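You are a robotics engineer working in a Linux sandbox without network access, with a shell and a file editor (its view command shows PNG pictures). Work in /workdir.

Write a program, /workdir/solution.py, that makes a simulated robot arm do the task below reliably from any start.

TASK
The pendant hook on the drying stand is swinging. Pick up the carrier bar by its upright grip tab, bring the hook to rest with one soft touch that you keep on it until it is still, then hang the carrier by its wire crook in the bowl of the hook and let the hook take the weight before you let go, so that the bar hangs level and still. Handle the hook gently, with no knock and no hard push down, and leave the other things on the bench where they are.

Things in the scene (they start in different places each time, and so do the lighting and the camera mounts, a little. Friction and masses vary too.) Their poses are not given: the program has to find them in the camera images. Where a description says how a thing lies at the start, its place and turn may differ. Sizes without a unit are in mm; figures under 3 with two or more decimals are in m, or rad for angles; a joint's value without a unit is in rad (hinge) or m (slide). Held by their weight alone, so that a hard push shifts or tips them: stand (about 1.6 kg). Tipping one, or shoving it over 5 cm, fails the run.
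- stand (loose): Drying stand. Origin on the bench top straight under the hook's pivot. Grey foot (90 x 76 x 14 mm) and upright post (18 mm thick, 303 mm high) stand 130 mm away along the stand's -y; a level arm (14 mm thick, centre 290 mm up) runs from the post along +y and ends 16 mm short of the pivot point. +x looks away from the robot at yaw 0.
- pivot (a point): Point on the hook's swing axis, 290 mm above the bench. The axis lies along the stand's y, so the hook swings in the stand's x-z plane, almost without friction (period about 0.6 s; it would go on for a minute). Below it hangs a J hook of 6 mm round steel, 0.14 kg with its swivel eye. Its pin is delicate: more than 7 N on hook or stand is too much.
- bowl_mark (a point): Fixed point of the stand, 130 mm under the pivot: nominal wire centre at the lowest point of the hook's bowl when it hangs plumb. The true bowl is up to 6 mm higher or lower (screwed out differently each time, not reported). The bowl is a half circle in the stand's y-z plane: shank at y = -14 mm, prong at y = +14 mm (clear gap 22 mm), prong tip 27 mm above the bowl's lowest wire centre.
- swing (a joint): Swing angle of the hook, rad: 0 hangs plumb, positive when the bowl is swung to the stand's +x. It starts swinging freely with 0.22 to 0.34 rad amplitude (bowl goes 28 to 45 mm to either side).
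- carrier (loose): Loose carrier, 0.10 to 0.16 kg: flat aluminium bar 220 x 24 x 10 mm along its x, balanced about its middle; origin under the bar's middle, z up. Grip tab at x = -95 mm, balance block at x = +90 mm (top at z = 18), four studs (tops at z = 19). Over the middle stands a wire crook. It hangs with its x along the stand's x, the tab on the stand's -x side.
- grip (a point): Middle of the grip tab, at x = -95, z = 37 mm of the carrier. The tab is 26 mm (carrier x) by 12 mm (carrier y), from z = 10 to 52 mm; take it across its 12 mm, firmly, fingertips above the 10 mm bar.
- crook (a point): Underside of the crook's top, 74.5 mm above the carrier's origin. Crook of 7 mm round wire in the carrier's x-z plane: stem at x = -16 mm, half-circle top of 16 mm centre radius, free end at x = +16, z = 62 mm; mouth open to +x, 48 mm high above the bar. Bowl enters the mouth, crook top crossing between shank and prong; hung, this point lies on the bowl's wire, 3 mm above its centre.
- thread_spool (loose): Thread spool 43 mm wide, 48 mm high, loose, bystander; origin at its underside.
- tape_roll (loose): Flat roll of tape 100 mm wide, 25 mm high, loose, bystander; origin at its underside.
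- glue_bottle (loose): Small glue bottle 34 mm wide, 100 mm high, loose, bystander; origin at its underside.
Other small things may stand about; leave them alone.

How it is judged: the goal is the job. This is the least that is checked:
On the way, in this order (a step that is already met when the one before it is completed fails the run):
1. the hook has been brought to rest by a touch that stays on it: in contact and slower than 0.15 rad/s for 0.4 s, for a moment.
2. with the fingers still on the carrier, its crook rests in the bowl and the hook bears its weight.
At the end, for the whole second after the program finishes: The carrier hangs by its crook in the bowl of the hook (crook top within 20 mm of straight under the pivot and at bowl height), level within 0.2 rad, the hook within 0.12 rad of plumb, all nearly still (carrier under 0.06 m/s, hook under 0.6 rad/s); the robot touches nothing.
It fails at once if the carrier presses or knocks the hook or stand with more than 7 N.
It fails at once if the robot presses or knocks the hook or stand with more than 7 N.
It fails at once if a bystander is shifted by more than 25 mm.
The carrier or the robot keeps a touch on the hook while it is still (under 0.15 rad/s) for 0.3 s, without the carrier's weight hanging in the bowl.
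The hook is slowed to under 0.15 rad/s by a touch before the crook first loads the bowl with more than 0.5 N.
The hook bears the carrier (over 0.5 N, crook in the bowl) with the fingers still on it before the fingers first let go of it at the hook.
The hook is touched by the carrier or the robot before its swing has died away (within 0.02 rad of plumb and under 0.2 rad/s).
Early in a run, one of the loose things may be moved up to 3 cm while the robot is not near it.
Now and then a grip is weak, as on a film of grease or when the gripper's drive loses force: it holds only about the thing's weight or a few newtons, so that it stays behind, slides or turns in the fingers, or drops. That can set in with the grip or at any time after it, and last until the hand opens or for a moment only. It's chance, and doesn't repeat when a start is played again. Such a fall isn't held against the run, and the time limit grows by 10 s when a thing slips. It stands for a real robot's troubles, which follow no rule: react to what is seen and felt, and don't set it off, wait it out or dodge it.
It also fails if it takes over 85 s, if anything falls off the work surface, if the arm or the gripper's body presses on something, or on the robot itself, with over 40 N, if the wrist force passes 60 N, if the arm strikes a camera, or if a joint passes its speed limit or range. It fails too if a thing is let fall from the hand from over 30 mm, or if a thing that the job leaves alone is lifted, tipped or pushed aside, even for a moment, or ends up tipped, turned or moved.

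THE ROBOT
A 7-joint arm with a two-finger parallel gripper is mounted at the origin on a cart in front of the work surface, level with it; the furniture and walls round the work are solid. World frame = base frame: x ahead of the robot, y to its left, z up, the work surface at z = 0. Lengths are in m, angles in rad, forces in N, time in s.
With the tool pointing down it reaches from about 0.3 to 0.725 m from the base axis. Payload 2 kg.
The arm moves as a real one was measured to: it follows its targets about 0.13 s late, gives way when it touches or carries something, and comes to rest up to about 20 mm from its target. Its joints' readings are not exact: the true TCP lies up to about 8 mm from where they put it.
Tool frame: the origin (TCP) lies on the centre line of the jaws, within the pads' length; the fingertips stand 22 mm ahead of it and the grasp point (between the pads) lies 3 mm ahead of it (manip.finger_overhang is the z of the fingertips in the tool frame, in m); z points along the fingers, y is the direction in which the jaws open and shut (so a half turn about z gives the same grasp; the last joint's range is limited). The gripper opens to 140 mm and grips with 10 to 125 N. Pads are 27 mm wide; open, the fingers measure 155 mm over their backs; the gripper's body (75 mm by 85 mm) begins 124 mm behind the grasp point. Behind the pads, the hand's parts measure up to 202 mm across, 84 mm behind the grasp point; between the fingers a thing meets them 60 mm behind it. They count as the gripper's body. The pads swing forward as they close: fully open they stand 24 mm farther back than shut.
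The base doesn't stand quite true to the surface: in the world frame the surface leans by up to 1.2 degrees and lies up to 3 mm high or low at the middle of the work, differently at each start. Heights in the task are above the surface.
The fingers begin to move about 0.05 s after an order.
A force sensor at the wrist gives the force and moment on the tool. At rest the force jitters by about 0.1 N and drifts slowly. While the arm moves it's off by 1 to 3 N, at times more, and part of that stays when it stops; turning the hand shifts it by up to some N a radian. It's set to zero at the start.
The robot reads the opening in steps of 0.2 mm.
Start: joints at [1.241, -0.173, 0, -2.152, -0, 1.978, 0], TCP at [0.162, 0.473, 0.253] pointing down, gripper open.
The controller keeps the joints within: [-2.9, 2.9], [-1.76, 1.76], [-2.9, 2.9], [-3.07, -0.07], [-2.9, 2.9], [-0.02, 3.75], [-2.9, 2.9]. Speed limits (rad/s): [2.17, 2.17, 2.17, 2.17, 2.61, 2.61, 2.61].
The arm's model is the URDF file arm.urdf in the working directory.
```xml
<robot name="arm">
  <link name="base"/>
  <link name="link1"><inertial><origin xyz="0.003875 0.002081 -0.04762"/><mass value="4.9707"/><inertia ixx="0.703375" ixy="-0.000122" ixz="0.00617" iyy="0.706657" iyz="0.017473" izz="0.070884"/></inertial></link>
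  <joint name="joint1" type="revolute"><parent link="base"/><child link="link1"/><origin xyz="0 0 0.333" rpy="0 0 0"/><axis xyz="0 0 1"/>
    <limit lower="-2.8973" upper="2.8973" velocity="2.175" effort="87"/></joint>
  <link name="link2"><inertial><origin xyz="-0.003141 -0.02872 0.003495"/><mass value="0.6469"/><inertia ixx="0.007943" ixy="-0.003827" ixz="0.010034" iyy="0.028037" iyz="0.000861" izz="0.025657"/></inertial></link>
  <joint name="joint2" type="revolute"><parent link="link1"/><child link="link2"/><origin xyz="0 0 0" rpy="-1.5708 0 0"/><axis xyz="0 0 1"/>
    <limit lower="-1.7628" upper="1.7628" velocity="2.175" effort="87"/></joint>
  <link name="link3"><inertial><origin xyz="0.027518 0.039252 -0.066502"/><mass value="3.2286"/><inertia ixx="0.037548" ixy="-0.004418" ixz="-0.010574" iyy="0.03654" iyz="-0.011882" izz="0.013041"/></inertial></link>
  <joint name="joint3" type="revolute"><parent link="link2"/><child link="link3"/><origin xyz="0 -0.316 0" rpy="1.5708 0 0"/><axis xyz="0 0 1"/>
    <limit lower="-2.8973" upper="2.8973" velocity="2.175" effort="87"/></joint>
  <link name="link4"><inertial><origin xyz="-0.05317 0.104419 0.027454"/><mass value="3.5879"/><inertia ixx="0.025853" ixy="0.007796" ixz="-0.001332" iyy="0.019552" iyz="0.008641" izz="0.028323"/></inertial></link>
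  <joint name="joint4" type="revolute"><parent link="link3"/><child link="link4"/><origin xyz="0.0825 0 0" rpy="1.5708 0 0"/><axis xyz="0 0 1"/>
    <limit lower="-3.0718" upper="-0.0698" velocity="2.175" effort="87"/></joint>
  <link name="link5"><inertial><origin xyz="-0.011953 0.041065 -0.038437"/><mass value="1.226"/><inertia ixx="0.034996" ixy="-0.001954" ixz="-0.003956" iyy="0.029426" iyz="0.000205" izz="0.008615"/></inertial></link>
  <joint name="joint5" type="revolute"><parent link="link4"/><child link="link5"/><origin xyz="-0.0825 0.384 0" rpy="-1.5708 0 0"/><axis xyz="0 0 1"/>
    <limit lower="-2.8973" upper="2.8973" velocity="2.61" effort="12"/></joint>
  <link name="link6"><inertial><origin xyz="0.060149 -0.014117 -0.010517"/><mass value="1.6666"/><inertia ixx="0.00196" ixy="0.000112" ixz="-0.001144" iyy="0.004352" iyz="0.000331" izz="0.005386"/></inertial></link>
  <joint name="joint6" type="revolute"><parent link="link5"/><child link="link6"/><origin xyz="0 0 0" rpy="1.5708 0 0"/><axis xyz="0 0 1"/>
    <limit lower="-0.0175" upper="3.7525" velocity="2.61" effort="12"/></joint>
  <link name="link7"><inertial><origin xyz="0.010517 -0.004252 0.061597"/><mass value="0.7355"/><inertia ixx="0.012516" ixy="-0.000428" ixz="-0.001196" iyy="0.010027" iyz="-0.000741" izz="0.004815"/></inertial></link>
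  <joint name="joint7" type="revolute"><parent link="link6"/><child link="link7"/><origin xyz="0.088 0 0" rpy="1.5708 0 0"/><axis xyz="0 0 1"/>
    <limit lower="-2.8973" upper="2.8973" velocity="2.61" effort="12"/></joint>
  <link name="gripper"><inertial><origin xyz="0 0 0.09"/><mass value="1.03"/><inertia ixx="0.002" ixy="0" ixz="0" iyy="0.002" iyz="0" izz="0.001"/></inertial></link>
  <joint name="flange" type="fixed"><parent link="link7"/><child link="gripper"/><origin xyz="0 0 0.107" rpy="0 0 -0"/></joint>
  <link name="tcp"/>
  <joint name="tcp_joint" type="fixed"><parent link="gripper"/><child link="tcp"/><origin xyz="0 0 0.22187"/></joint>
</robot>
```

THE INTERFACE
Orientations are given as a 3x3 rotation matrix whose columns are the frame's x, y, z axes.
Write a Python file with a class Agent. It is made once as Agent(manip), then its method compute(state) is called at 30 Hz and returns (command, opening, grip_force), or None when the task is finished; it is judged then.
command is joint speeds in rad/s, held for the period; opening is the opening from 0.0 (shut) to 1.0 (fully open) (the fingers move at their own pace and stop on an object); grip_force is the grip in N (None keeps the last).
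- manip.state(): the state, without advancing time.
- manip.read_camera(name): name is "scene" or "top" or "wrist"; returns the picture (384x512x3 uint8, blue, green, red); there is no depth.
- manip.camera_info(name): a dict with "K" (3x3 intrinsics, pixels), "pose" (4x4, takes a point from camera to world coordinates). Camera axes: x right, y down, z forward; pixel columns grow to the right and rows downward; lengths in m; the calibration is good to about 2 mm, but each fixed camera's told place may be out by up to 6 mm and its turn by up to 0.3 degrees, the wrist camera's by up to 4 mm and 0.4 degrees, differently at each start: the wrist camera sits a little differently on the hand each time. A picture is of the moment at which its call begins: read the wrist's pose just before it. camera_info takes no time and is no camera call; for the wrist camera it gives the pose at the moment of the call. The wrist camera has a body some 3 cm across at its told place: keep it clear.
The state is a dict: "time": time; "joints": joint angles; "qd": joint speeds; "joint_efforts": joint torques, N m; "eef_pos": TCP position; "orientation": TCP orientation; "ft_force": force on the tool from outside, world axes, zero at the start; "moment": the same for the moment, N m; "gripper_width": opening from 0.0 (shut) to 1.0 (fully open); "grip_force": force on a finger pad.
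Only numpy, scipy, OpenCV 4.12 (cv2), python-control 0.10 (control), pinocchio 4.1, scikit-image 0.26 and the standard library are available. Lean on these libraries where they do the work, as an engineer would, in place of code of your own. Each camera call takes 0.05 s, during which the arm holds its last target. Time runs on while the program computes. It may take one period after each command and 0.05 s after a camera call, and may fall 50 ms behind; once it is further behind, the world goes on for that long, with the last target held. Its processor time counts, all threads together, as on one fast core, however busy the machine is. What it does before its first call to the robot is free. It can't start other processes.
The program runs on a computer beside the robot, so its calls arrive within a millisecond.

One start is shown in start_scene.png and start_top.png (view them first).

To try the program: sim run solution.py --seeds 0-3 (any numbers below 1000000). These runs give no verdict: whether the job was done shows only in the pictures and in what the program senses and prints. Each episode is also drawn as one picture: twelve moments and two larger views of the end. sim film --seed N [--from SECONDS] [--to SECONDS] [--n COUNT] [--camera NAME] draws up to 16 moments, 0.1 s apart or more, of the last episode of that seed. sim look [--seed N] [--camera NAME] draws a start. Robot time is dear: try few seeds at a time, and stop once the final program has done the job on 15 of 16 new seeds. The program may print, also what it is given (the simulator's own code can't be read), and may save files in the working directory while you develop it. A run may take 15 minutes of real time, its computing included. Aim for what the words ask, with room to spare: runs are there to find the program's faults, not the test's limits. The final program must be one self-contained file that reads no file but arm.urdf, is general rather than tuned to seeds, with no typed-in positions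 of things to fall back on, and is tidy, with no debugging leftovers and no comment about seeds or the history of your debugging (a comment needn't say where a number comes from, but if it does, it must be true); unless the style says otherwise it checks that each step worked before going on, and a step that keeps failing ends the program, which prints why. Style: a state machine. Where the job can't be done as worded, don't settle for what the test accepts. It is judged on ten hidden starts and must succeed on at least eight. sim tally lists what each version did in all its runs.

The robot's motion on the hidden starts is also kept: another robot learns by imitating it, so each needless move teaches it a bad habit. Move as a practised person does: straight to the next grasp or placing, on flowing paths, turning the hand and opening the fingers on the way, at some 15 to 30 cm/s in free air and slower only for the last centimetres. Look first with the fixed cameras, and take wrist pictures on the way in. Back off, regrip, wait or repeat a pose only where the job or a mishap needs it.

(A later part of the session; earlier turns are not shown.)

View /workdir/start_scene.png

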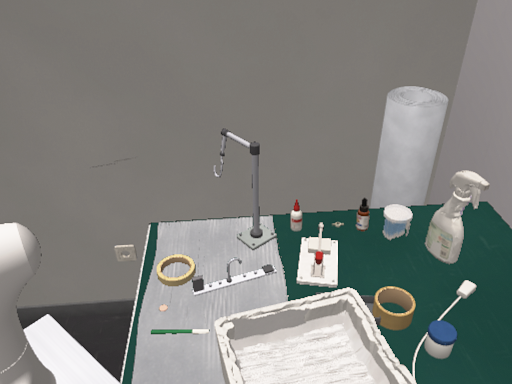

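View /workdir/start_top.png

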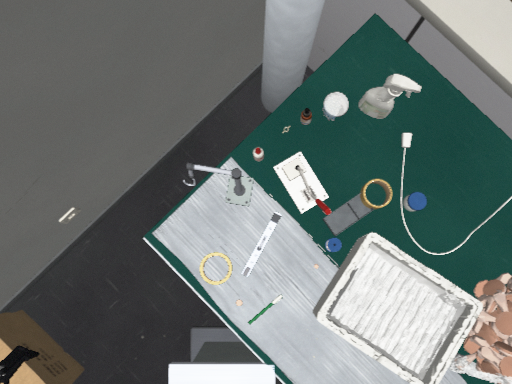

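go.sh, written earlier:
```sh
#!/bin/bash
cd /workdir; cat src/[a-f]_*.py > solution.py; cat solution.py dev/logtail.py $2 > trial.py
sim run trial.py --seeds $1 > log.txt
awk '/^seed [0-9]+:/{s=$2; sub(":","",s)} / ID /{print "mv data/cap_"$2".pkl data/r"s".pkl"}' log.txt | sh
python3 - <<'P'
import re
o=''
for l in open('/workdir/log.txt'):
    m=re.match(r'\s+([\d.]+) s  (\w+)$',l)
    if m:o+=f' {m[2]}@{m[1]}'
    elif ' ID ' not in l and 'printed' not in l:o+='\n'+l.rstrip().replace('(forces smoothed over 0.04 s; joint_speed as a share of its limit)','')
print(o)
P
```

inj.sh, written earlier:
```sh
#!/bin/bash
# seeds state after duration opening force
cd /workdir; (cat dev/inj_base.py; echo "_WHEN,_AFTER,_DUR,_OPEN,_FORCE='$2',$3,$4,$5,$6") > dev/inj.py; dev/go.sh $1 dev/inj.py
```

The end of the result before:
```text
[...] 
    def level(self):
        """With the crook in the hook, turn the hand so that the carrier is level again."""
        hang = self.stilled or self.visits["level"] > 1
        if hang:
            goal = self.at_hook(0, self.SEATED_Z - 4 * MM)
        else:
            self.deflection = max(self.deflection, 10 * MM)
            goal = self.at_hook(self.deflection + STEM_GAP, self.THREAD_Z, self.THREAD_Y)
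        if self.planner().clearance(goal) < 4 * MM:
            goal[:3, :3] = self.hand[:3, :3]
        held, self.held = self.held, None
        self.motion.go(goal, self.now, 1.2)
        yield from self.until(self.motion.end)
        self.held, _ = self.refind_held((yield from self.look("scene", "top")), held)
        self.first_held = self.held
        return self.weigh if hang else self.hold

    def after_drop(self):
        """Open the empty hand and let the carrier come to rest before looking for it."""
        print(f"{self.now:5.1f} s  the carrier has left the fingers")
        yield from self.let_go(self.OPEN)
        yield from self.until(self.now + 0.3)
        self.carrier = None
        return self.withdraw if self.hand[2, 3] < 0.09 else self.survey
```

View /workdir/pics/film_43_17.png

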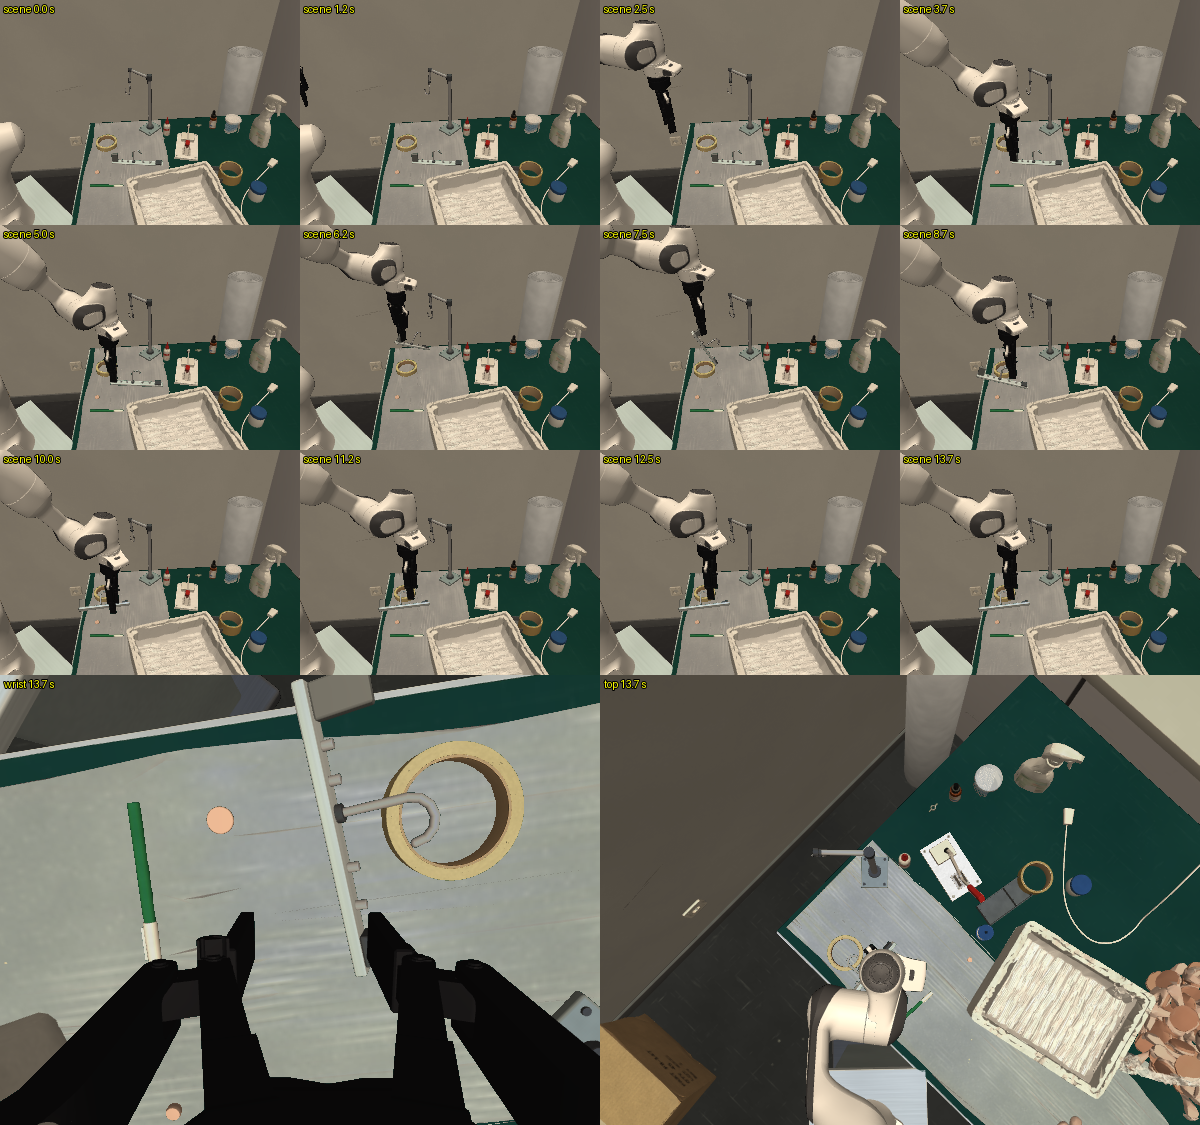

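```bash
cd /workdir && sed -n 318,398p src/f_agent.py; cat dev/inj.sh dev/logtail.py dev/go.sh; sim film --seed 17 --from 6.0 --to 9.6 --n 16 --camera scene
```

```bash
cd /workdir && cat src/e_plan.py src/b_arm.py src/a_head.py src/d_parts.py
```

```text
        room = bare_bench(self.overviews, self.carrier)(points.reshape(-1, 3)).reshape(len(x), -1).min(1)
        bare = room > 17 * MM
        if not bare.any():
            return []
        gap = np.minimum(self.planner().clearance(places[bare] @ grasp_on(np.eye(4), 0)) - 24 * MM,
                         self.planner(held).clearance(places[bare] @ inv(held)) - 14 * MM)
        cost = (np.linalg.norm([x, y, 0.15 * turn], axis=0)[bare] - 4 * np.minimum(room[bare], 30 * MM)
                - 4 * np.minimum(gap, 15 * MM))
        return [places[bare][i] for i in np.argsort(cost) if gap[i] > 0][:60:10]

    # ------------------------------------------------------------ states

    def survey(self):
        """Find the stand and the carrier with the fixed cameras."""
        views = yield from self.look("scene", "top")
        if self.stand is None:
            self.find_stand(views)
            if self.stand is None:
                print("the stand is not in sight")
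                return self.survey
        else:
            self.follow_stand(views)
        self.hook.observe(views[0], self.stand, True)
        views = self.past_stand(views)
        near = None if self.carrier is None else self.locate(CARRIER_RESTING, CARRIER_MARKS, views, self.carrier)
        self.carrier = self.locate(CARRIER_RESTING, CARRIER_MARKS, views) if near is None else near
        if self.carrier is None:
            print("no upright carrier is in sight on the bench")
            return self.survey
        self.keep_overview(views[1])
        return self.reach

    def reach(self):
        """Head for the tab, looking again on the way in case the carrier or the stand has been moved."""
        planner = self.planner(more=[capsules(self.carrier, CARRIER_RODS)])
        far = np.linalg.norm(apply(self.carrier, TAB) - self.hand[:3, 3])
        for self.lean in self.leans():
            goal = grasp_on(self.carrier, self.lean)
            if self.travel(goal, planner, None, min(0.1, 0.6 * far) * goal[:3, 2], 0.3, 0.05):
                break
        else:
            raise Failure("the hand cannot get to the tab clear of the stand")
        self.opening = self.OPEN
        for distance in (0.42, 0.22) if far > 0.3 else ():
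            yield from self.within(distance)
            views = yield from self.look("scene", "top")
            moved = self.follow_stand(views)
            seen = self.locate(CARRIER_RESTING, CARRIER_MARKS, self.past_stand(views), self.carrier)
            if seen is not None and abs(apply(seen, TAB) - apply(self.carrier, TAB)).max() > 6 * MM:
                self.carrier, moved = seen, True
                self.steer(grasp_on(seen, self.lean), 1.0)
            self.keep_overview(views[1])
            if moved and not self.way_is_clear():
                yield from self.stop()
                return self.reach
        return self.descend

    def descend(self):
        """Bring the open fingers round the tab, guided by the wrist camera."""
        carrier, looks, sighted_at = self.carrier, [0.115, 0.075, 0.04], np.inf
        while looks:
            distance = looks.pop(0)
            yield from self.within(distance)
            view, = self.past_stand((yield from self.look("wrist")))
            seen = self.sight(view, carrier)
            if seen is None:
                continue
            jump, goal = np.linalg.norm(apply(seen, TAB) - apply(carrier, TAB)), grasp_on(seen, self.lean)
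            carrier, sighted_at = seen, distance
            if jump > 0.02 and self.planner().clearance(goal) < 12 * MM:
                print("the carrier has been moved close to the stand")
                yield from self.stop()
                return self.withdraw
            if jump > 0.015 and distance < 0.1:
                self.motion.halt(self.refresh(), 0.15)
                self.motion.go(goal @ pose(0.05 * EZ), self.now, 0.5)
                self.motion.go(goal, self.now + 0.35, 0.8)
                self.carrier = seen
                return self.descend
            self.steer(goal, 0.5)
        if sighted_at > 0.1:
#!/bin/bash
# seeds state after duration opening force
cd /workdir; (cat dev/inj_base.py; echo "_WHEN,_AFTER,_DUR,_OPEN,_FORCE='$2',$3,$4,$5,$6") > dev/inj.py; dev/go.sh $1 dev/inj.py


import pickle as _pk, time as _tm
_CUT=40;_Base=Agent; _fit=fit; _FITS=[]
def fit(shape,T,views,spread,slide=0,free_cameras=False):
    r=_fit(shape,T,views,spread,slide,free_cameras)
    n=[k for k,v in globals().items() if v is shape][0]
    _FITS.append((views[0].time,n,T,r[0],r[1],[(v.time,v.T,v.blockers) for v in views])); return r
class Agent(_Base):
    def __init__(s,m):
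        s.L=[];s.V=[];s.S=[];super().__init__(m)
    def enter(s,n):
        s.S.append((s.now,n));super().enter(n)
    def look(s,*names):
        v=yield from super().look(*names)
        for n,x in zip(names,v): s.V.append((n,x.image,x.K,x.T,x.time,x.hand,x.blockers))
        return v
    def dump(s):
        k='%d'%(abs(s.manip.camera_info('scene')['pose'][0,3])*1e7);print('ID',k)
        _pk.dump(dict(L=s.L,V=[(v[0],cv2.imencode('.jpg',v[1],[cv2.IMWRITE_JPEG_QUALITY,98])[1])+v[2:] for v in s.V[:220]],S=s.S,F=_FITS,track=s.hook.track,drop=s.hook.drop,stand=s.stand),open(f'/workdir/data/cap_{k}.pkl','wb'))
    def compute(s,st):
        c=_tm.process_time()
        try: r=super().compute(st)
        except Exception:
            import traceback;print(traceback.format_exc());r=None
        s.L.append(dict(st,ref=s.motion.at(st['time']),cpu=_tm.process_time()-c,cmd=None if r is None else r[0],held=s.held,stand=s.stand,drop=s.hook.drop))
        if r is None or st['time']>_CUT: s.dump(); return None
        return r
#!/bin/bash
cd /workdir; cat src/[a-f]_*.py > solution.py; cat solution.py dev/logtail.py $2 > trial.py
sim run trial.py --seeds $1 > log.txt
awk '/^seed [0-9]+:/{s=$2; sub(":","",s)} / ID /{print "mv data/cap_"$2".pkl data/r"s".pkl"}' log.txt | sh
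python3 - <<'P'
import re
o=''
for l in open('/workdir/log.txt'):
    m=re.match(r'\s+([\d.]+) s  (\w+)$',l)
    if m:o+=f' {m[2]}@{m[1]}'
    elif ' ID ' not in l and 'printed' not in l:o+='\n'+l.rstrip().replace('(forces smoothed over 0.04 s; joint_speed as a share of its limit)','')
print(o)
P
picture: /workdir/pics/part_4_17.png
```

```text

# ---------------------------------------------------------------- planning
# The hand frame is the tool frame turned upright: z runs from the TCP up towards the wrist.
# A hand pose is planned as x, y, z, yaw, pitch, roll.

UPRIGHT = np.diag([1.0, -1, -1, 1])
TURN_COST = np.array([1, 1, 1, 0.16, 0.3, 0.3])  # metres that count as much as a radian

# Spheres (x, y, z, radius) and capsules (end, end, radius) for keeping clear.
HAND_BALLS = MM * np.array(
    [(0, side * y, z, r) for y, z, r in ((24, -5, 17), (28, 28, 20), (38, 60, 24), (50, 88, 26), (42, 118, 26))
     for side in (1, -1)]
    + [(0, 0, 145, 44), (0, 0, 180, 44), (0, 0, 215, 44), (-67, -6, 201, 26), (0, 0, 255, 48),
       (42, -42, 252, 40), (0, 0, 305, 50), (0, 0, 360, 52)])
CARRIER_BALLS = MM * np.array([(x, 0, 7, 14) for x in np.linspace(-100, 100, 9)]
                              + [(-16, 0, 40, 10), (-8, 0, 70, 13), (8, 0, 70, 13)])
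STAND_RODS = [((0, -130, 0), (0, -130, 292), 13), ((0, -130, 290), (0, -8, 290), 10),
              ((-28, -113, -3), (28, -113, -3), 24), ((-28, -147, -3), (28, -147, -3), 24),
              ((0, -9, 290), (-38, -9, 175), 8), ((0, -9, 290), (38, -9, 175), 8), ((-30, 0, 174), (30, 0, 174), 19)]
CARRIER_RODS = [((-16, 0, 10), (-16, 0, 70), 6), ((-10, 0, 70), (10, 0, 70), 12)]


def hand_rods(opening):
    """The hand as the cameras see it, for a jaw opening in mm."""
    half = opening / 2
    rods = [((0, -40, 132), (0, 40, 132), 12), ((0, 0, 185), (0, 0, 370), 42), ((20, -20, 252), (48, -48, 252), 34)]
    for side in (1, -1):
        rods += [((x, side * (half + 6), -16), (x, side * (half + 6), 45), 7) for x in (-7, 7)]
        rods += [((0, side * (half + 14), 45), (0, side * 26, 135), 15),
                 ((0, side * (half + 32), 60), (0, side * 40, 150), 24)]
    return rods


def to_vector(T):
    return np.r_[T[:3, 3], pin.rpy.matrixToRpy(T[:3, :3])[::-1]]


def to_pose(x):
    return pose(x[:3], *x[3:6])


def grasp_on(carrier, lean):
    """Hand pose for taking the tab; a positive lean tips the wrist back, away from the crook."""
    return carrier @ pose(TAB + (2.5 + 3 * min(abs(lean) / 0.4, 1)) * MM * EZ, pitch=-lean) @ pose(3 * MM * EZ)


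class Planner:
    """Smooth hand paths that keep hand, wrist and load clear of the given capsules."""
    SHOULDER = np.array([0, 0, 0.333])
    REACH = 0.222, 0.68  # shoulder to wrist centre
    MARGIN = 0.035

    def __init__(self, obstacles, floor, grip=None):
        self.obstacles, self.floor = obstacles, floor
        self.balls = HAND_BALLS
        if grip is not None:
            self.balls = np.vstack([HAND_BALLS, np.c_[apply(grip, CARRIER_BALLS[:, :3]), CARRIER_BALLS[:, 3]]])
        self.radius = np.r_[self.balls[:, 3], [0.058] * 4]

    def body(self, x):
        """Sphere centres and shoulder-to-wrist distances for hand poses x (n, 6)."""
        R = Rotation.from_euler("ZYX", x[:, 3:]).as_matrix()
        centres = x[:, None, :3] + (R @ self.balls[:, :3].T).transpose(0, 2, 1)
        last_joint = x[:, :3] + 0.329 * R[:, :, 2]
        left = unit(np.cross(EZ, last_joint))
        wrist = last_joint - 0.088 * unit(np.cross(left, R[:, :, 2]))
        span = np.linalg.norm(wrist - self.SHOULDER, axis=1, keepdims=True)
        out = (wrist - self.SHOULDER) / span
        along = (span ** 2 + 0.3266 ** 2 - 0.3928 ** 2) / (2 * span)
        elbow = self.SHOULDER + along * out + np.sqrt(np.maximum(0.3266 ** 2 - along ** 2, 0)) * np.cross(out, left)
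        arm = [wrist - 0.015 * left, wrist + 0.06 * left] + [
            wrist + share * (elbow - wrist) + aside * left for share, aside in ((0.25, 0.05), (0.55, 0.01))]
        return np.concatenate([centres, np.stack(arm, 1)], 1), span[:, 0]

    def gaps(self, centres):
        a, b, radius = self.obstacles
        return segment_distance(centres, a, b) - radius - self.radius[:, None]

    def clearance(self, H):
        """Least gap at hand pose H, or at each of several; negative also when out of reach."""
        poses = np.reshape(H, (-1, 4, 4))
        centres, span = self.body(np.c_[poses[:, :3, 3], Rotation.from_matrix(poses[:, :3, :3]).as_euler("ZYX")])
        gaps = np.where((self.REACH[0] < span) & (span < self.REACH[1]), self.gaps(centres).min((1, 2)), -1.0)
        return gaps.reshape(np.shape(H)[:-2])[()]

    def plan(self, start, goal, lead_out, lead_in):
        """Poses along a path that leaves along `lead_out` and arrives against `lead_in`; and if it is clear."""
        head = [start] + [start + np.r_[lead, 0, 0, 0] for lead in [lead_out] if lead is not None]
        tail = [goal + np.r_[share * lead_in, 0, 0, 0] for share in (1, 0.5) if lead_in is not None] + [goal]
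        count = len(head) + 3 + len(tail)
        knots = np.r_[0, 0, 0, np.linspace(0, 1, count - 2), 1, 1, 1]
        coarse, fine = (BSpline.design_matrix(np.linspace(0, 1, n), knots, 3).toarray() for n in (22, 150))
        straight = np.linspace(head[-1], tail[0], 5)[1:-1]
        ends = self.body(np.array([start, goal]))[0]
        end_gaps = self.gaps(ends)
        low_balls = np.r_[0, 1, len(HAND_BALLS):len(self.balls)]
        end_heights = ends[:, low_balls, 2] - self.floor - self.radius[low_balls]

        def controls(free):
            points = np.tile(np.vstack([head, straight, tail]), (len(free), 1, 1))
            points[:, len(head):len(head) + 3, :5] += free.reshape(-1, 3, 5) / TURN_COST[:5]
            return points

        def faults(x):
            """Gaps and the shortfalls of gap, height and reach; near the ends less is asked."""
            centres, span = self.body(x)
            gaps = self.gaps(centres)
            away = [np.linalg.norm((x - end) * TURN_COST, axis=1)[:, None, None] for end in (start, goal)]
            margin = np.minimum(self.MARGIN, np.minimum(*(g + 0.15 * d for g, d in zip(end_gaps, away))))
            height = centres[:, low_balls, 2] - self.floor - self.radius[low_balls]
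            ramp = np.minimum(*(h + 2.0 * np.linalg.norm(centres[:, low_balls, :2] - end[low_balls, :2], axis=2)
                                for h, end in zip(end_heights, ends)))
            return gaps, np.c_[12 * np.maximum(margin - gaps, 0).max(2),
                               1.5 * np.maximum(np.minimum(ramp, 0.06) - height, 0),
                               0.4 * np.maximum(np.minimum(ramp, 0.105) - height, 0),
                               10 * np.maximum(np.maximum(self.REACH[0] - span, span - self.REACH[1]), 0)]

        def residuals(free):
            points = controls(free)
            shortfalls = faults((coarse @ points).reshape(-1, 6))[1].reshape(len(free), -1)
            scaled = points * TURN_COST
            return np.c_[shortfalls, np.diff(scaled, 1, 1).reshape(len(free), -1),
                         0.7 * np.diff(scaled, 2, 1).reshape(len(free), -1)]

        def jacobian(free):
            r = residuals(free + np.vstack([np.zeros(15), 1e-5 * np.eye(15)]))
            return (r[1:] - r[0]).T / 1e-5

        best = None
        for detour in ((-0.06, 0, 0), (-0.08, 0.12, 0), (0, 0.15, 0.03), (-0.05, -0.1, 0.05), (0, 0, 0.25)):
            result = least_squares(lambda free: residuals(free[None])[0], np.tile(detour + (0, 0), 3), jacobian,
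                                   x_scale=0.05, ftol=3e-3, max_nfev=22)
            path = fine @ controls(result.x[None])[0]
            gaps, shortfalls = faults(path)
            if best is None or result.cost < best[0]:
                best = result.cost, path, (gaps > np.minimum(0.012, end_gaps.min(0) - 0.004)).all()
            if best[2] and shortfalls[:, :len(self.radius)].max() < 12 * 0.012:
                break
        return best[1:]


def timed(path, joints, top_speed, creep):
    """A path as a function of time, and its duration. It slows to `creep` over the last centimetres."""
    steps = np.diff(path[:, :6], axis=0) * TURN_COST
    ds = np.linalg.norm(steps, axis=1) + 1e-9
    s = np.r_[0, np.cumsum(ds)]
    bend = np.r_[0, np.linalg.norm(np.diff(unit(steps), axis=0), axis=1) / ds[1:], 0]
    speed = np.minimum(np.minimum(top_speed, np.sqrt(0.7 / (bend + 1e-6))), creep + 2.0 * (s[-1] - s))
    speed[1:] = np.minimum(speed[1:], 0.9 * ds / (abs(np.diff(joints, axis=0)).max(1) + 1e-9))
    speed[[0, -1]] = 0
    speed = np.sqrt((speed ** 2 + 2 * 0.7 * abs(s[:, None] - s)).min(1))
    t = np.r_[0, np.cumsum(2 * ds / (speed[1:] + speed[:-1]))] + 0.14
    clock = np.arange(0, t[-1] + 0.16, 0.02)
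    progress = ndimage.gaussian_filter1d(np.interp(clock, t, s), 3, mode="nearest", truncate=2.5)
    return CubicSpline(clock, CubicSpline(s + 1e-9 * np.arange(len(s)), path)(progress), bc_type="clamped"), clock[-1]


class Motion:
    """The reference (hand pose, then the arm's two twists) as overlapping strokes, so that corrections blend in."""

    def __init__(self, H, twists):
        self.rest, self.strokes = np.r_[to_vector(H), twists], []

    def at(self, t):
        return self.rest + sum(stroke(min(max(t - start, 0), span)) for start, span, stroke in self.strokes)

    def tool(self, t):
        x = self.at(t)
        return to_pose(x) @ UPRIGHT, x[6:]

    @property
    def goal(self):
        return self.at(np.inf)

    @property
    def end(self):
        return max([start + span for start, span, _ in self.strokes], default=0.0)

    def add(self, start, span, stroke):
        self.strokes.append((start, span, stroke))

    def forget(self, t):
        """Fold the strokes that are over into the resting pose."""
        self.rest = self.rest + sum(stroke(span) for start, span, stroke in self.strokes if start + span < t)
        self.strokes = [each for each in self.strokes if each[0] + each[1] >= t]

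    def go(self, H, start, span):
        """Add the stroke that makes the motion end at H."""
        change = np.r_[to_vector(H) - self.goal[:6], 0, 0]
        change[3:] = wrap(change[3:])
        self.add(start, span, lambda t: change * ease(t / span))

    def halt(self, now, span):
        speed = (self.at(now + 0.01) - self.at(now - 0.01)) / 0.02
        self.rest, self.strokes = self.at(now), []
        self.add(now, span, lambda t: speed * (t - t ** 3 / span ** 2 + t ** 4 / (2 * span ** 3)))


# ---------------------------------------------------------------- arm

class Arm:
    """Makes the tool follow a timed reference.

    The arm pulls towards its target through joint and flange springs, against damping and dry friction
    (the figures below are fitted to its logged torques). The target is therefore put ahead of the
    reference by the spring stretch that the wanted motion takes.
    """
    JOINT_K = np.array([40, 30, 50, 25, 35, 25, 10.0])
    JOINT_D = np.array([5, 6, 5.4, 5.6, 2.9, 2.2, 1.0])
    FLANGE_K = np.array([400, 400, 400, 15, 15, 15.0])
    FLANGE_D = np.array([37, 37, 37, 2, 2, 2.0])
    ROTOR = np.array([0.19, 0.3, 0.19, 0.17, 0.04, 0.05, 0.04])
    FRICTION = np.array([0.82, 1.4, 0.72, 0.8, 1.06, 0.47, 0.38])
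    BIAS = np.array([0.08, -1.05, 0.1, 0.57, 0.06, 0.05, 0.0])
    LOW = np.array([-2.9, -1.76, -2.9, -3.07, -2.9, -0.02, -2.9]) + 0.02
    HIGH = np.array([2.9, 1.76, 2.9, -0.07, 2.9, 3.75, 2.9]) - 0.02
    TWISTS = [2, 4]
    MAX_SPEED = 1.9
    DELAY = 0.025

    def __init__(self):
        here = os.path.join(os.path.dirname(os.path.abspath(__file__)), "arm.urdf")
        self.model = pin.buildModelFromUrdf(here if os.path.exists(here) else "arm.urdf")
        self.data = self.model.createData()
        self.tcp = self.model.getFrameId("tcp")
        self.flange = self.model.getFrameId("gripper")
        self.target = self.q_ref = self.last_time = None
        self.integral = np.zeros(7)
        self.slide = np.zeros(7)
        self.load = 0.0

    def jacobian(self, q, frame):
        return pin.computeFrameJacobian(self.model, self.data, q, frame, pin.LOCAL_WORLD_ALIGNED)

    def ik(self, T, twists, q, steps=2):
        """Joints for tool pose T, with the upper arm and the forearm twisted as nearly as may be by `twists`."""
        weight = np.array([10, 10, 10, 1, 1, 1.0])
        pull, wanted = np.zeros(7), np.zeros(7)
        pull[self.TWISTS], wanted[self.TWISTS] = 0.015 ** 2, twists
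        for _ in range(steps):
            J = weight[:, None] * self.jacobian(q, self.tcp)
            now = self.data.oMf[self.tcp]
            error = weight * np.r_[T[:3, 3] - now.translation, pin.log3(T[:3, :3] @ now.rotation.T)]
            step = np.linalg.solve(J.T @ J + np.diag(pull + 1e-4), J.T @ error + pull * (wanted - q))
            q = np.clip(q + step / max(1.0, abs(step).max() / 0.4), self.LOW, self.HIGH)
        return q

    def posture(self, T):
        """The least twisted joints for tool pose T; None if it is out of reach."""
        bearing = np.arctan2(T[1, 3], T[0, 3])
        q = self.ik(T, (0, 0), np.array([bearing, 0.2, 0, -2.4, 0, 2.6, wrap(bearing - yaw_of(T))]), 40)
        return q if self.at(T, q) else None

    def at(self, T, q):
        pin.framesForwardKinematics(self.model, self.data, q)
        miss = abs(offset(T, self.data.oMf[self.tcp].homogeneous))
        return miss[:3].max() < 0.004 and miss[3:].max() < 0.04

    def trace(self, poses, twists):
        """Joints along tool poses, the twists changing evenly to those of the last; None if that fails."""
        last = self.posture(poses[-1])
        if last is None:
            return None
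        twists, joints = np.linspace(twists, last[self.TWISTS], len(poses)), [self.q_ref]
        for T, wanted in zip(poses, twists):
            joints.append(self.ik(T, wanted, joints[-1]))
        joints = np.array(joints[1:])
        smooth = abs(np.diff(joints, axis=0)).max() < 0.12
        return (joints, twists) if smooth and all(map(self.at, poses[::5], joints[::5])) else None

    def limbs(self, q):
        """Elbow, wrist and last joint."""
        pin.forwardKinematics(self.model, self.data, q)
        return [self.data.oMi[i].translation.copy() for i in (4, 5, 7)]

    def command(self, state, reference, pause=0.0):
        """Joint speeds for one period; `pause` is how long the target will stand still after it."""
        t, q, qd = state["time"], state["joints"], state["qd"]
        if self.target is None:
            self.target, self.q_ref, self.last_time = q.copy(), q.copy(), t
        dt, self.last_time = min(t - self.last_time, 0.15), t
        self.q_ref = self.ik(*reference(t), self.q_ref, 3)
        ahead, h = t + self.DELAY + (DT + pause) / 2, 0.04
        q0 = self.ik(*reference(ahead - h), self.q_ref)
        q1 = self.ik(*reference(ahead), q0)
        q2 = self.ik(*reference(ahead + h), q1)
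        speed, accel = (q2 - q0) / (2 * h), np.clip((q2 - 2 * q1 + q0) / h ** 2, -8, 8)

        error = self.q_ref - q
        sizeable = error - np.clip(error, -0.0006, 0.0006)
        J = self.jacobian(q, self.flange)
        K = np.diag(self.JOINT_K) + J.T @ (self.FLANGE_K[:, None] * J)
        D = np.diag(self.JOINT_D) + J.T @ (self.FLANGE_D[:, None] * J)
        M = pin.crba(self.model, self.data, q)
        M = np.triu(M) + np.triu(M, 1).T + np.diag(self.ROTOR)
        self.integral = np.clip(self.integral + 3.0 * dt * K @ np.clip(sizeable, -0.01, 0.01),
                                -0.6 * self.FRICTION, 0.6 * self.FRICTION)
        wish = speed + 5.0 * sizeable
        self.slide += np.minimum(1.0, abs(wish) / 0.015) * 0.7 * (np.sign(wish) - self.slide)
        lever = 0.095 * state["orientation"][:, 0]
        torque = (M @ accel + D @ speed + 0.9 * self.FRICTION * self.slide + self.BIAS + self.integral
                  + self.load * J.T @ np.r_[EZ, np.cross(lever, EZ)])
        goal = q1 + np.linalg.solve(K, torque) + 0.6 * np.clip(error, -0.03, 0.03)
        step = np.clip(goal, self.LOW - 0.015, self.HIGH + 0.015) - self.target
        step /= max(1.0, abs(step).max() / (self.MAX_SPEED * DT))
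        self.target += step
        return step / DT

"""Still a swinging hook with one touch and hang the carrier on it.

The stand and the carrier are found by fitting their edge models to the camera pictures. The crook is
threaded into the hook in step with the swing, so that its stem meets the bowl near the far turning point
and stays on it. The hook is then eased back to plumb and the carrier lowered until the wrist feels the
hook take its weight. Agent, at the end of the file, is the state machine.
"""
import os
from collections import deque, namedtuple
from copy import copy

import cv2
import numpy as np
import pinocchio as pin
from scipy import ndimage
from scipy.interpolate import BSpline, CubicSpline
from scipy.optimize import least_squares
from scipy.spatial.transform import Rotation

cv2.setNumThreads(1)

DT = 1 / 30
MM = 1e-3
EX, EY, EZ = np.eye(3)


# ---------------------------------------------------------------- geometry

def pose(p=(0, 0, 0), yaw=0.0, pitch=0.0, roll=0.0):
    T = np.eye(4)
    T[:3, :3] = pin.rpy.rpyToMatrix(float(roll), float(pitch), float(yaw))
    T[:3, 3] = p
    return T


def inv(T):
    out = np.eye(4)
    out[:3, :3] = T[:3, :3].T
    out[:3, 3] = -T[:3, :3].T @ T[:3, 3]
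    return out


def apply(T, points):
    return points @ T[:3, :3].T + T[:3, 3]


def nudge(T, d):
    """T moved by d = (shift, rotation vector), both in T's own axes."""
    D = np.eye(4)
    D[:3, :3] = pin.exp3(np.asarray(d[3:], float))
    D[:3, 3] = d[:3]
    return T @ D


def offset(A, B):
    """The d for which nudge(A, d) is B."""
    D = inv(A) @ B
    return np.r_[D[:3, 3], pin.log3(D[:3, :3])]


def yaw_of(T):
    return np.arctan2(T[1, 0], T[0, 0])


def wrap(angle):
    return (angle + np.pi) % (2 * np.pi) - np.pi


def unit(v):
    return v / np.maximum(np.linalg.norm(v, axis=-1, keepdims=True), 1e-12)


def ease(u):
    """Minimum-jerk progress from 0 to 1."""
    u = np.clip(u, 0.0, 1.0)
    return u ** 3 * (10 - 15 * u + 6 * u * u)


def segment_distance(points, a, b):
    """Distances from points (..., 3) to the segments a[i]-b[i]; the last axis is i."""
    ab = b - a
    along = points @ ab.T - (a * ab).sum(1)
    length2 = np.maximum((ab * ab).sum(1), 1e-12)
    u = np.clip(along / length2, 0, 1)
    to_a = (points * points).sum(-1)[..., None] - 2 * points @ a.T + (a * a).sum(1)
    return np.sqrt(np.maximum(to_a - 2 * u * along + u * u * length2, 1e-12))


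def capsules(T, rods):
    """Rods (end, end, radius) in mm in frame T, as arrays of ends and radii."""
    a, b, radius = (np.array([rod[i] for rod in rods], float) * MM for i in range(3))
    return apply(T, a), apply(T, b), radius


def join(*groups):
    return tuple(np.concatenate(field) for field in zip(*groups))


# ---------------------------------------------------------------- the parts
# Sizes that the task does not give (knobs, collar, studs, screws) are measured in wrist close-ups.

PIVOT_Z, HOOK_LENGTH = 290 * MM, 130 * MM
POST = np.array([0, -130, 0]) * MM
TAB = np.array([-95, 0, 37]) * MM
CROOK_Z = 74.5 * MM
STEM_GAP = 9.5 * MM  # carrier origin to the centre of a bowl that leans on the stem


def bend(centre, u, v, radius, wire, pieces=6):
    """Rods along a half circle from +u over +v."""
    points = [np.array(centre) + radius * (np.cos(a) * u + np.sin(a) * v) for a in np.linspace(0, np.pi, pieces + 1)]
    return [(a, b, wire, GREY, 0) for a, b in zip(points, points[1:])]


def carrier_shape(spacing, lowest):
    boxes = [((0, 0, 5), (110, 12, 5), BRIGHT), ((-95, 0, 31), (13, 6, 21), DARK), ((90, 0, 14), (12.5, 11, 4), DARK)]
    studs = [((x, 0, 10), (x, 0, 19), 4, DARK, 1) for x in (-65, -40, 25, 55)]
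    stem = [((-16, 0, 10), (-16, 0, 16), 6.5, DARK, 2), ((-16, 0, 16), (-16, 0, 62), 3.5, DARK, 0)]
    return Shape(boxes, studs + stem + bend((0, 0, 62), EX, EZ, 16, 3.5), spacing, lowest)


CARRIER_RESTING, CARRIER = carrier_shape(3.5 * MM, 6 * MM), carrier_shape(5 * MM, -np.inf)
CARRIER_MARKS = (line_marks((-75, 12), (68, 12), 10, 8, -np.pi / 2) + line_marks((-75, -12), (68, -12), 10, 8, np.pi / 2)
                 + line_marks((77, -6), (77, 6), 10, 3, np.pi) + spot_marks(90, 0, 14, 13, 8)
                 + spot_marks(-16, 0, 14, 6, 4) + spot_marks(-95, 0, 30, 12, 4))

STAND = Shape(
    [((0, -130, 7), (45, 38, 7), GREY)],
    [((0, -130, 14), (0, -130, 26), 17, DARK, 2), ((0, -130, 26), (0, -130, 278), 9, GREY, 0),
     ((0, -130, 278), (0, -130, 303.5), 12.5, DARK, 2), ((0, -118, 290), (0, -20, 290), 7, GREY, 0),
     ((0, -20, 290), (0, -1.5, 290), 9, DARK, 2)]
    + [((x, y, 14), (x, y, 16), 3.8, DARK, 2) for x in (-35, 35) for y in (-158, -102)], lowest=8 * MM)
STAND_MARKS = (spot_marks(0, -130, 292, 14, 8) + spot_marks(0, -130, 18, 18, 8) + spot_marks(0, -11, 292, 10, 8)
               + line_marks((8, -105), (8, -30), 292, 5, np.pi) + line_marks((-8, -105), (-8, -30), 292, 5, 0))

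# The screwed part of the hook, from the pivot, at its nominal length.
HOOK = Shape([], [((0, -8.5, -56), (0, -8.5, -64), 7, DARK, 2), ((0, -8.5, -64), (0, -8.5, -74), 3, GREY, 0),
                  ((0, -14, -88), (0, -14, -116), 3, GREY, 0), ((0, 14, -116), (0, 16.5, -103), 3, GREY, 0)]
             + bend((0, 0, -116), EY, -EZ, 14, 3), spacing=2.5 * MM)


def hook_scores(view, stand, angles, drops):
    """Edge evidence for the hook at each swing angle (rows) and extra length (columns)."""
    hub = stand @ pose(PIVOT_Z * EZ)
    edges = HOOK.edges(apply(inv(hub), view.T[:3, 3]), view.K[0, 0])
    turn = hub[:3, :3] @ Rotation.from_rotvec(-np.outer(angles, EY)).as_matrix()
    points = edges.point - drops[:, None, None] * EZ
    pixels = view.project(np.einsum("aij,dnj->adni", turn, points) + hub[:3, 3])
    base = view.project(apply(hub, edges.point))
    along = unit(view.project(apply(hub, edges.point + MM * edges.tangent)) - base)
    inward = view.project(apply(hub, edges.point + MM * edges.inward)) - base
    inward = 0.6 * unit(inward - (inward * along).sum(1, keepdims=True) * along)
    flat = pixels.reshape(-1, len(base), 2)
    step = view.sample(flat + inward) - view.sample(flat - inward)
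    step = np.where(edges.sign == 0, 0.5 * abs(step), step * edges.sign)
    return np.tanh(step / 30).mean(1).reshape(len(angles), len(drops))


def peak(xs, ys):
    """Where ys, sampled evenly at xs, is highest."""
    i = int(np.clip(np.argmax(ys), 1, len(ys) - 2))
    low, mid, high = ys[i - 1:i + 2]
    return xs[i] + (xs[1] - xs[0]) * np.clip((high - low) / max(4 * mid - 2 * (low + high), 1e-9), -1, 1)


class Hook:
    """What the scene camera has shown of the hook: its length and its angle over time."""
    ANGLES, DROPS = np.linspace(-0.4, 0.4, 41), np.linspace(-9, 9, 13) * MM

    def __init__(self):
        self.evidence = np.zeros(len(self.DROPS))
        self.drop = 0.0
        self.track = []

    @property
    def length(self):
        return HOOK_LENGTH + self.drop

    def observe(self, view, stand, swinging):
        collars = [(x, -9, 230) for x in ((-20, 0, 20) if swinging else (8,))]
        if not view.sees(apply(stand, np.array(collars) * MM)).all():
            return
        if swinging:
            self.evidence += hook_scores(view, stand, self.ANGLES, self.DROPS).max(0)
            self.drop = peak(self.DROPS, self.evidence)
        scores = hook_scores(view, stand, self.ANGLES, np.array([self.drop]))[:, 0]
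        self.track.append((view.time, peak(self.ANGLES, scores)))

    def since(self, t):
        return np.array([sample for sample in self.track if sample[0] >= t]).reshape(-1, 2).T

    def swing(self, start):
        """Amplitude, rate and a time of the -x turning point, fitted to the track; None if that is unsure."""
        t, angle = self.since(start)
        if len(t) < 7:
            return None
        fits = []
        for rate in np.arange(9.0, 12.5, 0.04):
            A = np.c_[np.cos(rate * (t - t[-1])), np.sin(rate * (t - t[-1]))]
            x = np.linalg.solve(A.T @ A + 1e-6 * np.eye(2), A.T @ angle)
            fits.append((np.std(A @ x - angle), rate, *x))
        misfit, rate, c, s = min(fits)
        return (np.hypot(c, s), rate, t[-1] + np.arctan2(-s, -c) / rate) if misfit < 0.03 else None


def bare_bench(views, carrier):
    """A function giving how far points are from anything that looks unlike the bench round the carrier's tab."""
    axis = np.arange(-0.4, 0.4, 4 * MM)
    grid = apply(carrier, TAB * [1, 1, 0]) + np.stack(np.meshgrid(axis, axis, 0.0, indexing="ij"), -1)[:, :, 0]
    taken, bench = np.zeros(grid.shape[:2], bool), None
    for view in views:
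        lab = cv2.cvtColor(cv2.GaussianBlur(view.image, (3, 3), 0), cv2.COLOR_BGR2LAB).astype(np.float32)
        flat = cv2.remap(lab, view.project(grid).astype(np.float32), None, cv2.INTER_LINEAR)
        if bench is None:
            bench = np.median(flat[85:115, 85:115].reshape(-1, 3), axis=0)
        change = flat - bench
        odd = ~taken & ((abs(change[..., 0]) > 45) | (np.linalg.norm(change[..., 1:], axis=-1) > 9))
        if odd.any():
            taken[odd] = view.sees(grid[odd])
    room = ndimage.distance_transform_edt(~taken) * 4 * MM
    return lambda points: ndimage.map_coordinates(room, (points - grid[0, 0])[:, :2].T / (4 * MM), order=0)
```

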